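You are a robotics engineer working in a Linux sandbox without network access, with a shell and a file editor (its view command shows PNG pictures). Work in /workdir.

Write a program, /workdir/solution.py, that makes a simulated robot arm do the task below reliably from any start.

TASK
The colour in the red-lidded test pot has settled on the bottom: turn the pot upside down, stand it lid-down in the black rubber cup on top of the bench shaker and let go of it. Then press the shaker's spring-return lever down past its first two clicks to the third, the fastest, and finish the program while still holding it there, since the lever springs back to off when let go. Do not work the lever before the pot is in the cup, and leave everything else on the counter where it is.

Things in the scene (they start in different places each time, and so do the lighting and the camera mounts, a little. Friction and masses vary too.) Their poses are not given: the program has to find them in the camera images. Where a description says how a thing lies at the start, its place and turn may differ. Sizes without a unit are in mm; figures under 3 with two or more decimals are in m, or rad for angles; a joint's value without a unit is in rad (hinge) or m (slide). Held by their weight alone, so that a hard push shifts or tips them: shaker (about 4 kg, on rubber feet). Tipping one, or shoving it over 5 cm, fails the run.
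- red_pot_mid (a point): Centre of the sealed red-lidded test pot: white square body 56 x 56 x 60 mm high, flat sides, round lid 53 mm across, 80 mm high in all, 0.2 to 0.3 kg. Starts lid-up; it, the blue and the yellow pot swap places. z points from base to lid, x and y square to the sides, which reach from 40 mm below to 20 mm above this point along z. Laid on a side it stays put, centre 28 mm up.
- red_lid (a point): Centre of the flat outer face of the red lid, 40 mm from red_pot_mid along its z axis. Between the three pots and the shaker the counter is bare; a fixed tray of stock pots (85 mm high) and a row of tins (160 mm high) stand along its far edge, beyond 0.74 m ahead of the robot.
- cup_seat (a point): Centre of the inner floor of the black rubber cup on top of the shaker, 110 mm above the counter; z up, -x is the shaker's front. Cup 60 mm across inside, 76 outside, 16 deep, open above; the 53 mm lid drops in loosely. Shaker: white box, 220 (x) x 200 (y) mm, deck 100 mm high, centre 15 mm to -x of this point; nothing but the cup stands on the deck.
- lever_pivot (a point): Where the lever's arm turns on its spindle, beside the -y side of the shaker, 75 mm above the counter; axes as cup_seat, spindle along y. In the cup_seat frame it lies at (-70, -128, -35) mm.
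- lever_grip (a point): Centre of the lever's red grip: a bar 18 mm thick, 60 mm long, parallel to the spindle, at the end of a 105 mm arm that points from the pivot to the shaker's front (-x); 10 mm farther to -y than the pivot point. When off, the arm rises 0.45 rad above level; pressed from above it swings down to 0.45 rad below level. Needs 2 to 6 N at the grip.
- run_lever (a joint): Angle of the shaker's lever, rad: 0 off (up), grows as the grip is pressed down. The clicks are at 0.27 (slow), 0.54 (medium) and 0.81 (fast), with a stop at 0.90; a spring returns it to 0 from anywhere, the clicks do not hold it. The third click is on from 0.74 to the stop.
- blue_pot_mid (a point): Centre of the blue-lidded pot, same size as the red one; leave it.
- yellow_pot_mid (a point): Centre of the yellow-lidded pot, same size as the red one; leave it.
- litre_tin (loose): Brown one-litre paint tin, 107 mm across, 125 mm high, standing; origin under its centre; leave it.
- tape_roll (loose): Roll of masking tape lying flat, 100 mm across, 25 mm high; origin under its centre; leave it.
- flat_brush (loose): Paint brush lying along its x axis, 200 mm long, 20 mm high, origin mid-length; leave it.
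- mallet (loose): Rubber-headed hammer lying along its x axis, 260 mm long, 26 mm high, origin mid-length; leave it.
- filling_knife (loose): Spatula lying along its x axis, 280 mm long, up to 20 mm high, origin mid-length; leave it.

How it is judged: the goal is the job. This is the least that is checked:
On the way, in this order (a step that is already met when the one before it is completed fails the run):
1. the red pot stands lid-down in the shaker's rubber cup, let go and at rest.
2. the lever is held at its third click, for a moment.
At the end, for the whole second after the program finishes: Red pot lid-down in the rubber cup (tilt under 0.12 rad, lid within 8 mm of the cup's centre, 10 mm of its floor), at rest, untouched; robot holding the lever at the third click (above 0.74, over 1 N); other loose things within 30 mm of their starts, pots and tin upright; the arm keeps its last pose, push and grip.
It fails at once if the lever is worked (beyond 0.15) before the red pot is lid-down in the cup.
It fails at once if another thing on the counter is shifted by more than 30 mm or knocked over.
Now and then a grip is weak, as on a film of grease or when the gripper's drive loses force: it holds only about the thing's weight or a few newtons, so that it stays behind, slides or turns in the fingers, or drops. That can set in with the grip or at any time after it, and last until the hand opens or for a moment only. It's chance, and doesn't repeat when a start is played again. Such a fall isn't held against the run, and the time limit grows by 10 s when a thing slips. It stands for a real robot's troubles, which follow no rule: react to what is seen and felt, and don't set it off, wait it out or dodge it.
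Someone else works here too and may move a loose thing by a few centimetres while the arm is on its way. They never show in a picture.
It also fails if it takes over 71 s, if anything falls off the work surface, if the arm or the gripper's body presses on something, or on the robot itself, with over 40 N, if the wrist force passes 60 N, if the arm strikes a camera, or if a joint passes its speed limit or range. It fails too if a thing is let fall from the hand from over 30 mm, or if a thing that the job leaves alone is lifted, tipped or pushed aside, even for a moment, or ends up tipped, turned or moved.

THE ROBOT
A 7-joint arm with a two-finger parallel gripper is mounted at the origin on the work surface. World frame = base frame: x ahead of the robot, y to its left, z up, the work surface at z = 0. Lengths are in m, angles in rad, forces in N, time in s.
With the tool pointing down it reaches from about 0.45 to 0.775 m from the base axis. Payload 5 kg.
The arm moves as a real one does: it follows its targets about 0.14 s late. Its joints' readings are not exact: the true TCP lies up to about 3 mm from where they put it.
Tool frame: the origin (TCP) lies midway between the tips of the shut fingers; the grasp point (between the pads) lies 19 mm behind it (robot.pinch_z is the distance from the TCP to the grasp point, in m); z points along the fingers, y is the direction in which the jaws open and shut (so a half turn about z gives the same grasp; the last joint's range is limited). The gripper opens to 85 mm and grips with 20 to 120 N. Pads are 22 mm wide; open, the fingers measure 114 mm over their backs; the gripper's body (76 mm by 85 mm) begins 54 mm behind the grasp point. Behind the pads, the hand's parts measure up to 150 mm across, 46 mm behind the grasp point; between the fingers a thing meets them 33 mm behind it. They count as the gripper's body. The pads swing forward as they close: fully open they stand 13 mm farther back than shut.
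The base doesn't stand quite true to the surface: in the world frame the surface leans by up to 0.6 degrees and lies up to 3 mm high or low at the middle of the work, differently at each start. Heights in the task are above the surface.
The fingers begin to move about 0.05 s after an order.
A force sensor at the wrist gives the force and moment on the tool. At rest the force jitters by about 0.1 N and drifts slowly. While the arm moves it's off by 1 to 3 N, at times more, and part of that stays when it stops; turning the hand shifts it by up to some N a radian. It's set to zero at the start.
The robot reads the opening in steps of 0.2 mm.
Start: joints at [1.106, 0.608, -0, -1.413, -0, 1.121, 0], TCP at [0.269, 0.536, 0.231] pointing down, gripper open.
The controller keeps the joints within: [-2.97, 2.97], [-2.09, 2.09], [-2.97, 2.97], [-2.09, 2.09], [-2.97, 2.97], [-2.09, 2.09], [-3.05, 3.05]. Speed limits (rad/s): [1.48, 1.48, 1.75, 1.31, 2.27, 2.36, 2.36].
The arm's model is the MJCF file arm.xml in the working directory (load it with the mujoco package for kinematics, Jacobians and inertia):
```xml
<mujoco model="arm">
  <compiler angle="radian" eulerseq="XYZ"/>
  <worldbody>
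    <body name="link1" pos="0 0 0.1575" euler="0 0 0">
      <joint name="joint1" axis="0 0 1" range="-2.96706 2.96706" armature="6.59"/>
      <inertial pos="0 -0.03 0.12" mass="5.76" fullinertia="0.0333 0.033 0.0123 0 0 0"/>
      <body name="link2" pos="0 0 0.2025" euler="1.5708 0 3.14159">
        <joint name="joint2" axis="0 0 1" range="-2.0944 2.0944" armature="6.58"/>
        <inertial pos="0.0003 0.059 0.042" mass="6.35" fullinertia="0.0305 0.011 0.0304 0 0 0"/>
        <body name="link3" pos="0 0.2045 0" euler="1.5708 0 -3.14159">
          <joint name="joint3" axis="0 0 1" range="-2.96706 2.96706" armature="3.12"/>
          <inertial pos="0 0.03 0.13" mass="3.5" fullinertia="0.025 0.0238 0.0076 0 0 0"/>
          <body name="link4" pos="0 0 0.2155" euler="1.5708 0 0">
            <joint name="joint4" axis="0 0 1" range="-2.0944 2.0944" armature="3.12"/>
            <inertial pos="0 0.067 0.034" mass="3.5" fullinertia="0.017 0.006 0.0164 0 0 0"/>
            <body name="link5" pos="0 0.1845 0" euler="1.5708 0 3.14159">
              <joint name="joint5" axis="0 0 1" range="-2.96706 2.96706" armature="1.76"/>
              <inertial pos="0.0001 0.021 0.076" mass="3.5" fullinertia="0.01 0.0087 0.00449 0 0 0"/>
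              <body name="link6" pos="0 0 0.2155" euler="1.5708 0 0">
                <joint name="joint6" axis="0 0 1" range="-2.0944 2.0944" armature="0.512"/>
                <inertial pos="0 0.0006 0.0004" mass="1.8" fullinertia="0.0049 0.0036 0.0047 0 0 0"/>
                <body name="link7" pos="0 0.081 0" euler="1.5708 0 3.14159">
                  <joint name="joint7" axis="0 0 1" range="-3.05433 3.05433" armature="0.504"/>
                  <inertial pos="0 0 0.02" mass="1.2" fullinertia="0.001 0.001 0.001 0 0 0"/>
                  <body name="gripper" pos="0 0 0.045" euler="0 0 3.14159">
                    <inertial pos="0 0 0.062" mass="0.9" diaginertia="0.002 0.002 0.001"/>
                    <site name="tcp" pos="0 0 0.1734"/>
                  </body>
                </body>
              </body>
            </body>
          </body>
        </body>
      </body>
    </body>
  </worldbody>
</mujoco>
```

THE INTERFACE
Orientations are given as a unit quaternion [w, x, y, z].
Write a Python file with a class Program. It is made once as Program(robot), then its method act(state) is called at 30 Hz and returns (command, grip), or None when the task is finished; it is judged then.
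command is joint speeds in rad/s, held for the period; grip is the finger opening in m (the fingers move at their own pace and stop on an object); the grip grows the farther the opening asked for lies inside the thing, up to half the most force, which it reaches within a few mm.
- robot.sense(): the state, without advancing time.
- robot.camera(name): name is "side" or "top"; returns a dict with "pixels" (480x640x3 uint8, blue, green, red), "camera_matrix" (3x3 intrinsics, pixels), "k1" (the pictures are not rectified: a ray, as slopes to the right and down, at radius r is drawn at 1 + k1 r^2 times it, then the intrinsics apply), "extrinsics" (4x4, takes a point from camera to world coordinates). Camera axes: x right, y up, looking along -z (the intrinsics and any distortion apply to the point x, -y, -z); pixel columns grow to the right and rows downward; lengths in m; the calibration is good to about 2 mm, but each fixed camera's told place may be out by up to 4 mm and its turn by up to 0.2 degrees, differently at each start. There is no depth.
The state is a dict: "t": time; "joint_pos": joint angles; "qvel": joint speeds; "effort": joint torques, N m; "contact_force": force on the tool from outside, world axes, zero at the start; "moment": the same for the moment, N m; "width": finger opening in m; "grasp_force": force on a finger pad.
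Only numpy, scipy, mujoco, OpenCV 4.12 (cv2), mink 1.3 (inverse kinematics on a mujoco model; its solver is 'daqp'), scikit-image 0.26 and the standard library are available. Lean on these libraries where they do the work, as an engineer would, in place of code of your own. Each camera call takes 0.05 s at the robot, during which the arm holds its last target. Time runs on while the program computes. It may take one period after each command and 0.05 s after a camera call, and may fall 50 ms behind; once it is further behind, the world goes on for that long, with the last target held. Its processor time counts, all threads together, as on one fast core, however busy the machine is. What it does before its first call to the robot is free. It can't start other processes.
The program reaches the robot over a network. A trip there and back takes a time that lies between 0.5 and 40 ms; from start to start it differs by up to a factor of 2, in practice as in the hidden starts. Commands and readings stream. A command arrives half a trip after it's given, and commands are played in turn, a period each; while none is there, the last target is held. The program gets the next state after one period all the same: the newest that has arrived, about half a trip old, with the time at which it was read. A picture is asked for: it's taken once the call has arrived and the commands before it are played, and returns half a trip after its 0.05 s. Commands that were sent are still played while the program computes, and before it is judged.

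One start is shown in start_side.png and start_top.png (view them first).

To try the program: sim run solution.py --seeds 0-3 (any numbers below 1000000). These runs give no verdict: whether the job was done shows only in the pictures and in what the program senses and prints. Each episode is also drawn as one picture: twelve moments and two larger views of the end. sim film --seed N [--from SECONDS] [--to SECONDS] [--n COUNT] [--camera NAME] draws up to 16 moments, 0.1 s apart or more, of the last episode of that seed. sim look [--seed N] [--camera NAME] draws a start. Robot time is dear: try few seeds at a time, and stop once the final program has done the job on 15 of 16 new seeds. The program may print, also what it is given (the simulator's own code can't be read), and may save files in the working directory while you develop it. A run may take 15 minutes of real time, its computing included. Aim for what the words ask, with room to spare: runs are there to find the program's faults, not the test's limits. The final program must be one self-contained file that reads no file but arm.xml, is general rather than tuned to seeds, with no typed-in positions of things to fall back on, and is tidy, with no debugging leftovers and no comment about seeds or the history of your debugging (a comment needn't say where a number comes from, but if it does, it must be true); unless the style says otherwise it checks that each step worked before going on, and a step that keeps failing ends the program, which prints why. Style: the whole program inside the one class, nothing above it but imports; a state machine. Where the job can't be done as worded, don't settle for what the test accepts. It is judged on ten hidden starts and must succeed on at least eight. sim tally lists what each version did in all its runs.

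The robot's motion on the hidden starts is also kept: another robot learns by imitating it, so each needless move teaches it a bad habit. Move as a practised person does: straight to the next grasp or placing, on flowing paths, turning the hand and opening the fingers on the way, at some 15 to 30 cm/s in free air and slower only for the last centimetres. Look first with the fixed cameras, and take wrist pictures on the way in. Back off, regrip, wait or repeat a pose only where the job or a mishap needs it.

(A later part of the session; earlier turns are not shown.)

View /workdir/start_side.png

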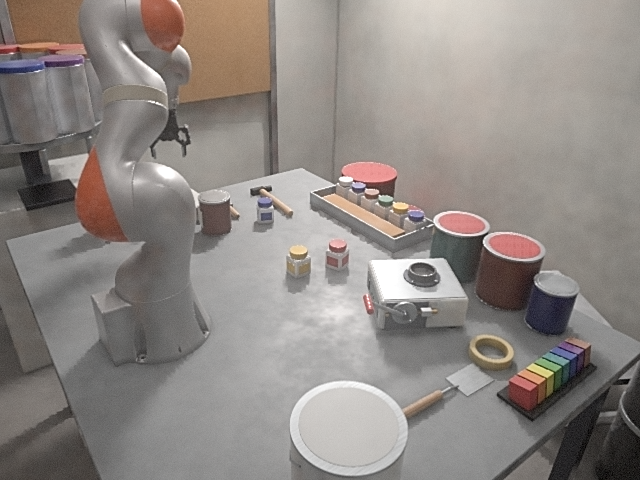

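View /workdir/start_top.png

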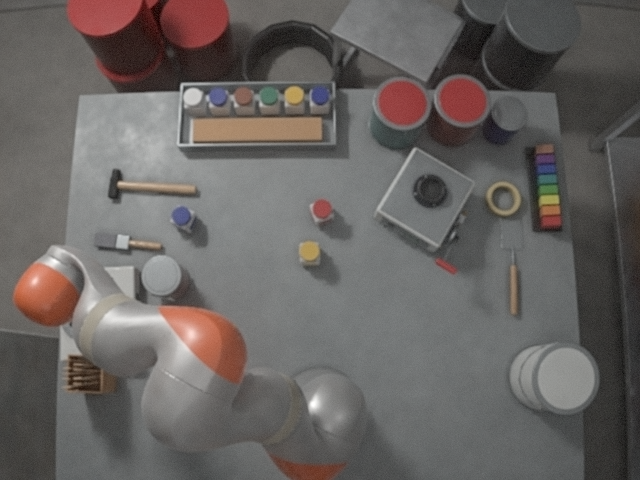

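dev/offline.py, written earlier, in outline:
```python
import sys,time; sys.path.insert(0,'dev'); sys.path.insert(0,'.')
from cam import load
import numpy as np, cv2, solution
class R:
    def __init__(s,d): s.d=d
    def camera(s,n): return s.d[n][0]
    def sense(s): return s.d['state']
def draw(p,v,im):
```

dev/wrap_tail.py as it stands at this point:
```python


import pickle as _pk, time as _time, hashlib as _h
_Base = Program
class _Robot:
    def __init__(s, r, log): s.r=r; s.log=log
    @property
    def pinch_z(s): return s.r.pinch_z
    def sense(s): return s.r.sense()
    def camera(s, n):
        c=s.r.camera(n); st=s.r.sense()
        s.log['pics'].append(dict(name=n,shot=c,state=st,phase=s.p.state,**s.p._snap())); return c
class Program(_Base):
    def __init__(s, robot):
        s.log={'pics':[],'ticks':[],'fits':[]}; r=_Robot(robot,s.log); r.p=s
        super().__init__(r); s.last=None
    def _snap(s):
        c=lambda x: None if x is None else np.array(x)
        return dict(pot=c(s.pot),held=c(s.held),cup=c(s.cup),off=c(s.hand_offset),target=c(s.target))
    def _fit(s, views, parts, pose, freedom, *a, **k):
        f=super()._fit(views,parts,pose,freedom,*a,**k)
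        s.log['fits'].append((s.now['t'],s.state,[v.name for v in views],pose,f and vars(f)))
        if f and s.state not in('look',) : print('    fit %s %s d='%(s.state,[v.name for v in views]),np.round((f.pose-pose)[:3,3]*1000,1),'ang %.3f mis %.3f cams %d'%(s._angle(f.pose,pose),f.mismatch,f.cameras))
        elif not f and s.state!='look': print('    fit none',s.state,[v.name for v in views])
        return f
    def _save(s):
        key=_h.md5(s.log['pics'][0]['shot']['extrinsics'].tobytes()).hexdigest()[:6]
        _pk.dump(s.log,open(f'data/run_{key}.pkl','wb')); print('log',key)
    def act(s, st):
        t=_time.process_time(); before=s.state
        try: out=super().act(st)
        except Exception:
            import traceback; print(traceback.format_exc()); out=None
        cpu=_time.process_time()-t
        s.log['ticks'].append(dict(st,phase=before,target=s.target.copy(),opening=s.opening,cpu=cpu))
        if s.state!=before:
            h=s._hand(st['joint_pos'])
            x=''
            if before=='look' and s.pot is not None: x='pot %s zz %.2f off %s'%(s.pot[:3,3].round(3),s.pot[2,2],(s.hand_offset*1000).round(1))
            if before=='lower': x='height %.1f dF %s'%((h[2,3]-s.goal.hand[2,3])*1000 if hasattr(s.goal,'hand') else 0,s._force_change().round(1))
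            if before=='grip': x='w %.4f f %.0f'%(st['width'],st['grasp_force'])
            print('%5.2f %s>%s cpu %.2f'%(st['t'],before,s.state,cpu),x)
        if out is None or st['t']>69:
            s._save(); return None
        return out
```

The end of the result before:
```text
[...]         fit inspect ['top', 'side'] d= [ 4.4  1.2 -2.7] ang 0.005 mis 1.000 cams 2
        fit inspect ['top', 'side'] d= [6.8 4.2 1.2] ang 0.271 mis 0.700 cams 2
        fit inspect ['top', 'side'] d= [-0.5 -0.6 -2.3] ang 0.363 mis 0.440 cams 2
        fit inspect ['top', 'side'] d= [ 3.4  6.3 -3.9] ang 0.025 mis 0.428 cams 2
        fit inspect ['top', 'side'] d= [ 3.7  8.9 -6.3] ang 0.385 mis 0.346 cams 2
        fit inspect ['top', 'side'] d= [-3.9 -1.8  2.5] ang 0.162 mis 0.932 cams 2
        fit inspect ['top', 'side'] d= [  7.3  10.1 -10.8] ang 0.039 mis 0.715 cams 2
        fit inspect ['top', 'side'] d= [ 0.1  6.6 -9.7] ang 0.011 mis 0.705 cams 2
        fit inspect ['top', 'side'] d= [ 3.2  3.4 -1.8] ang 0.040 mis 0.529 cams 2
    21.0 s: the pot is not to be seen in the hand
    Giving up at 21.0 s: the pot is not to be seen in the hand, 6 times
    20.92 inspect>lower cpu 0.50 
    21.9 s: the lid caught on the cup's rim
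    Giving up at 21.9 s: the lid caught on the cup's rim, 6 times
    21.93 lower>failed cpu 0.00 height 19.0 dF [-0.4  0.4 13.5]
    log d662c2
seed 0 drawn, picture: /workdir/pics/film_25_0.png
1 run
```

View /workdir/pics/film_25_0.png

```bash
cd /workdir; cat > dev/replay.py <<'E'
import sys; sys.path.insert(0,'dev'); sys.path.insert(0,'.')
from offline import *
import pickle, mujoco
def setup(key,cls=None):
    L=pickle.load(open(f'data/run_{key}.pkl','rb'))
    class RR:
        pinch_z=.0187
        def camera(s,n): s.cur=s.q.pop(0); return s.cur['shot']
        def sense(s): return s.cur['state']
    r=RR(); p=(cls or solution.Program)(r)
    def views(*idx):
        r.q=[L['pics'][i] for i in idx]; p.hand_offset=r.q[0]['off']; return p._pictures(*[x['name'] for x in r.q])
    p.now=L['pics'][0]['state']; V=views(0,1); p._find_shaker(V); p._find_far_edge(V[0]); p._update_surroundings(V)
    return L,p,views
def crop(p,v,pic,pose,half=32,z=6):
    c=np.round(p._project(v,pose[:3,3])).astype(int)-half
    im=cv2.resize(pic['shot']['pixels'][c[1]:c[1]+2*half,c[0]:c[0]+2*half],None,fx=z,fy=z,interpolation=cv2.INTER_CUBIC); o=im.copy()
    w=p._window(v,p._pot_parts,pose,())
    for s,red in p._pot_parts((v.eye-pose[:3,3])@pose[:3,:3]):
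        u=(p._project(v,p._apply(pose,s))-c+.5)*z
        cv2.polylines(o,[cv2.convexHull(u.astype(np.int32))],True,(0,255,255) if red else (0,255,0),1)
    if w:
        for u in ((w.grid[:2,w.used].T-c+.5)*z).astype(int): cv2.circle(o,tuple(map(int,u)),0,(255,0,0),1)
    return np.hstack([im,o])
if __name__=='__main__':
    L,p,views=setup(sys.argv[1]); T=[]
    for i,x in enumerate(L['pics'][:int(sys.argv[2])]):
        if i<2: continue
        v=views(i)[0]; F=[f for f in L['fits'] if abs(f[0]-x['state']['t'])<.13 and f[4] and x['name'] in f[2]]
        pose=F[0][4]['pose'] if F else x['pot']
        im=crop(p,v,x,pose); cv2.putText(im,f"{i} {x['phase']} {x['state']['t']:.1f}",(3,15),0,.5,(0,255,255)); T.append(im)
    if len(T)%2: T.append(T[0]*0)
    cv2.imwrite('dev/m.png',np.vstack([np.hstack(T[i:i+2]) for i in range(0,len(T),2)]))
E
python dev/replay.py d662c2 9
python - <<'E'
import pickle,numpy as np,sys
sys.path.insert(0,'dev'); from replay import *
L,p,views=setup('d662c2')
for k in L['ticks']:
    t=k['t']
    if 3.6<t<4.2 or 6.5<t<7.4 or 13.2<t<13.9:
        print('%.2f %-8s'%(t,k['phase']),'z %.1f tgt %.1f'%(p._hand(k['joint_pos'])[2,3]*1e3,p._hand(k['target'])[2,3]*1e3),k['contact_force'].round(1),k['moment'].round(2),'w %.1f g %.0f'%(k['width']*1e3,k['grasp_force']),'%.4f'%np.abs(k['target']-k['joint_pos']).max())
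E
```

View /workdir/dev/m.png

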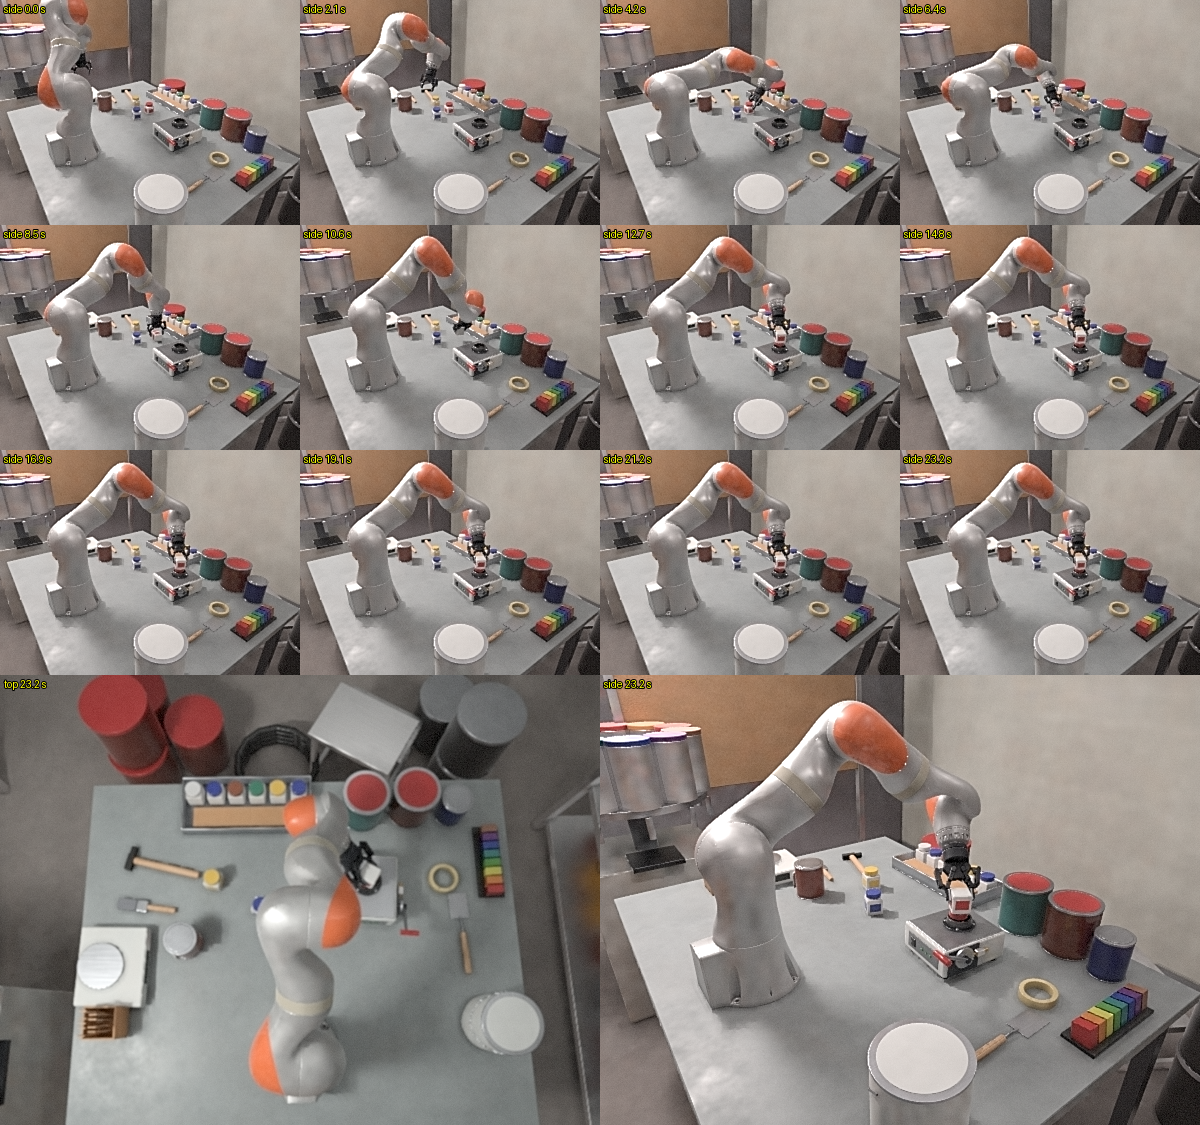

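```text
3.63 reach    z 57.7 tgt 52.1 [ 0.5 -2.4 -3.5] [-0.14 -0.7   0.01] w 85.0 g 0 0.0282
3.67 reach    z 56.0 tgt 52.1 [ 0.9 -2.3 -2.5] [-0.13 -0.7   0.02] w 85.0 g 0 0.0199
3.70 reach    z 54.7 tgt 52.1 [ 1.1 -2.5 -1.9] [-0.12 -0.7   0.01] w 85.0 g 0 0.0134
3.73 grip     z 53.8 tgt 52.1 [ 1.2 -2.2 -2.2] [-0.12 -0.7   0.  ] w 85.0 g 0 0.0087
3.77 grip     z 53.2 tgt 52.1 [ 1.4 -2.3 -1.9] [-0.13 -0.71  0.02] w 85.0 g 0 0.0055
3.80 grip     z 52.8 tgt 52.1 [ 1.7 -2.3 -1.8] [-0.14 -0.72  0.01] w 83.7 g 0 0.0036
3.83 grip     z 52.5 tgt 52.1 [ 1.7 -2.3 -1.6] [-0.12 -0.7   0.01] w 79.4 g 0 0.0022
3.87 grip     z 52.4 tgt 52.1 [ 1.7 -2.2 -1.8] [-0.12 -0.69  0.  ] w 75.1 g 0 0.0014
3.90 grip     z 52.3 tgt 52.1 [ 1.7 -2.4 -1.9] [-0.13 -0.71  0.02] w 70.4 g 0 0.0008
3.93 grip     z 52.2 tgt 52.1 [ 1.5 -2.1 -1.9] [-0.13 -0.7   0.01] w 65.9 g 0 0.0005
3.97 grip     z 52.1 tgt 52.1 [ 1.6 -2.2 -1.7] [-0.12 -0.7   0.01] w 61.0 g 0 0.0003
4.00 grip     z 52.1 tgt 52.1 [ 1.8 -0.8 -1.3] [-0.04 -0.72 -0.04] w 56.1 g 0 0.0002
4.03 grip     z 52.4 tgt 52.3 [ 2.6 -2.9  4.5] [-0.14 -0.13  0.12] w 55.0 g 64 0.0007
4.07 carry    z 52.4 tgt 53.0 [ 2.3 -2.3  5.4] [-0.04 -0.06  0.04] w 55.0 g 64 0.0014
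4.10 carry    z 52.4 tgt 54.1 [ 1.9 -2.4  3.7] [-0.04 -0.18  0.05] w 55.0 g 64 0.0032
4.13 carry    z 52.4 tgt 55.6 [ 2.  -2.4  0.3] [-0.04 -0.55  0.03] w 55.0 g 64 0.0054
4.17 carry    z 52.5 tgt 57.4 [ 1.4 -2.3 -4.7] [-0.15 -1.05  0.  ] w 55.0 g 64 0.0077
6.52 carry    z 68.0 tgt 61.2 [-1.3 -5.5 -0.8] [ 1.16 -0.33 -0.02] w 55.0 g 64 0.0166
6.55 carry    z 66.9 tgt 59.6 [-1.1 -5.5 -0.2] [ 1.15 -0.33 -0.02] w 55.0 g 64 0.0162
6.58 carry    z 65.6 tgt 58.0 [-0.8 -5.2 -0.1] [ 1.14 -0.34 -0.02] w 55.0 g 64 0.0157
6.62 carry    z 64.1 tgt 56.6 [-0.4 -4.5 -0.1] [ 1.16 -0.33 -0.01] w 55.0 g 64 0.0151
6.65 carry    z 62.5 tgt 55.3 [ 0.4 -5.  -0.4] [ 1.17 -0.35 -0.01] w 55.0 g 64 0.0143
6.68 carry    z 61.0 tgt 54.2 [ 0.9 -4.9  0.3] [ 1.17 -0.36 -0.02] w 55.0 g 64 0.0133
6.72 carry    z 59.4 tgt 53.3 [ 0.4 -5.2  0.3] [ 1.19 -0.36 -0.01] w 55.0 g 64 0.0121
6.75 carry    z 58.0 tgt 52.6 [-0.2 -5.  -0.3] [ 1.18 -0.34 -0.02] w 55.0 g 64 0.0106
6.78 carry    z 56.6 tgt 52.1 [-0.6 -5.  -0.7] [ 1.17 -0.34 -0.02] w 55.0 g 64 0.0090
6.82 carry    z 55.4 tgt 51.8 [-0.1 -5.  -0.7] [ 1.18 -0.34 -0.03] w 55.0 g 64 0.0072
6.85 carry    z 54.4 tgt 51.8 [ 0.4 -4.9 -0. ] [ 1.2  -0.34 -0.02] w 55.0 g 64 0.0053
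6.88 carry    z 53.5 tgt 51.2 [-0.  -4.7  0.1] [ 1.19 -0.34 -0.03] w 55.0 g 64 0.0048
6.92 lower    z 52.9 tgt 50.6 [-0.9 -4.6 -0.2] [ 1.19 -0.35 -0.02] w 55.0 g 64 0.0047
6.95 lower    z 52.4 tgt 50.0 [-0.5 -4.7  0. ] [ 1.17 -0.34 -0.01] w 55.0 g 64 0.0049
6.98 lower    z 51.9 tgt 49.4 [-0.2 -4.6  0.2] [ 1.15 -0.34 -0.02] w 55.0 g 64 0.0051
7.02 lower    z 51.4 tgt 51.4 [-0.5 -3.1  5.8] [ 0.07 -0.19 -0.05] w 55.0 g 64 0.0000
7.05 release  z 51.3 tgt 51.4 [-1.6 -1.7 16.3] [-1.26  0.22 -0.33] w 55.0 g 65 0.0009
7.08 release  z 51.3 tgt 51.4 [-1.9 -1.3 17.4] [-1.48  0.29 -0.39] w 55.0 g 65 0.0016
7.12 release  z 51.3 tgt 51.4 [-0.3 -4.6  2.5] [ 0.74 -0.23 -0.01] w 56.5 g 0 0.0014
7.15 release  z 51.1 tgt 51.4 [-0.3 -4.5  2.4] [ 0.74 -0.23 -0.02] w 61.0 g 0 0.0009
7.18 release  z 51.1 tgt 51.4 [-0.5 -4.5  2.5] [ 0.72 -0.22 -0.  ] w 65.7 g 0 0.0007
7.22 release  z 51.2 tgt 51.4 [-0.4 -4.6  2.4] [ 0.72 -0.23 -0.02] w 70.4 g 0 0.0004
7.25 look     z 51.3 tgt 51.4 [-0.4 -4.6  2.2] [ 0.72 -0.23 -0.01] w 74.9 g 0 0.0024
13.22 lower    z 191.9 tgt 189.0 [-1.1 -5.2 -0.5] [ 0.85 -0.54  0.  ] w 55.4 g 63 0.0043
13.26 lower    z 191.3 tgt 188.4 [-1.  -4.8 -0.5] [ 0.84 -0.55 -0.01] w 55.4 g 63 0.0043
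13.29 lower    z 190.7 tgt 187.8 [-0.9 -5.1 -1. ] [ 0.84 -0.55 -0.01] w 55.4 g 63 0.0043
13.32 lower    z 190.1 tgt 187.2 [-0.7 -5.5 -0.6] [ 0.83 -0.55 -0.02] w 55.4 g 63 0.0043
13.36 lower    z 189.5 tgt 186.6 [-0.7 -5.2 -0.7] [ 0.83 -0.54 -0.01] w 55.4 g 63 0.0043
13.39 lower    z 188.9 tgt 186.0 [-0.7 -5.2 -0.6] [ 0.84 -0.55 -0.  ] w 55.4 g 63 0.0043
13.43 lower    z 188.3 tgt 185.4 [-0.9 -4.6 -0.1] [ 0.84 -0.55 -0.  ] w 55.4 g 63 0.0043
13.46 lower    z 187.7 tgt 184.8 [-1.1 -4.6  0.3] [ 0.8  -0.53 -0.  ] w 55.4 g 63 0.0043
13.49 lower    z 187.2 tgt 184.9 [-2.1 -4.7 12. ] [-0.49  0.25 -0.08] w 55.4 g 64 0.0034
13.53 inspect  z 187.0 tgt 185.0 [-2.7 -3.6 21.3] [-1.22  0.95 -0.25] w 55.4 g 65 0.0028
13.56 inspect  z 186.8 tgt 185.2 [-3.4 -2.8 29. ] [-1.82  1.54 -0.37] w 55.4 g 66 0.0026
13.59 inspect  z 186.7 tgt 185.6 [-3.6 -2.1 33. ] [-2.08  1.92 -0.46] w 55.4 g 66 0.0023
13.62 inspect  z 186.6 tgt 185.9 [-4.1 -1.7 34.5] [-2.13  2.07 -0.51] w 55.4 g 66 0.0018
13.66 inspect  z 186.6 tgt 186.4 [-4.  -1.6 33.8] [-2.02  2.06 -0.53] w 55.4 g 67 0.0013
13.69 inspect  z 186.7 tgt 186.9 [-4.2 -1.5 31.5] [-1.8   1.95 -0.56] w 55.4 g 66 0.0015
13.72 inspect  z 186.8 tgt 187.5 [-4.5 -1.9 27.3] [-1.42  1.67 -0.52] w 55.4 g 66 0.0019
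13.76 inspect  z 186.9 tgt 188.1 [-3.7 -2.3 22.2] [-0.97  1.27 -0.45] w 55.4 g 66 0.0023
13.79 inspect  z 187.1 tgt 188.7 [-3.5 -3.1 16.1] [-0.43  0.81 -0.37] w 55.4 g 65 0.0029
13.82 inspect  z 187.2 tgt 189.3 [-2.8 -3.6  9.4] [ 0.1   0.29 -0.25] w 55.4 g 64 0.0034
13.86 inspect  z 187.5 tgt 190.0 [-2.  -4.3  3. ] [ 0.56 -0.22 -0.12] w 55.4 g 64 0.0038
13.89 inspect  z 187.7 tgt 190.6 [-1.1 -5.1 -0.9] [ 0.84 -0.55 -0.01] w 55.4 g 63 0.0041
```

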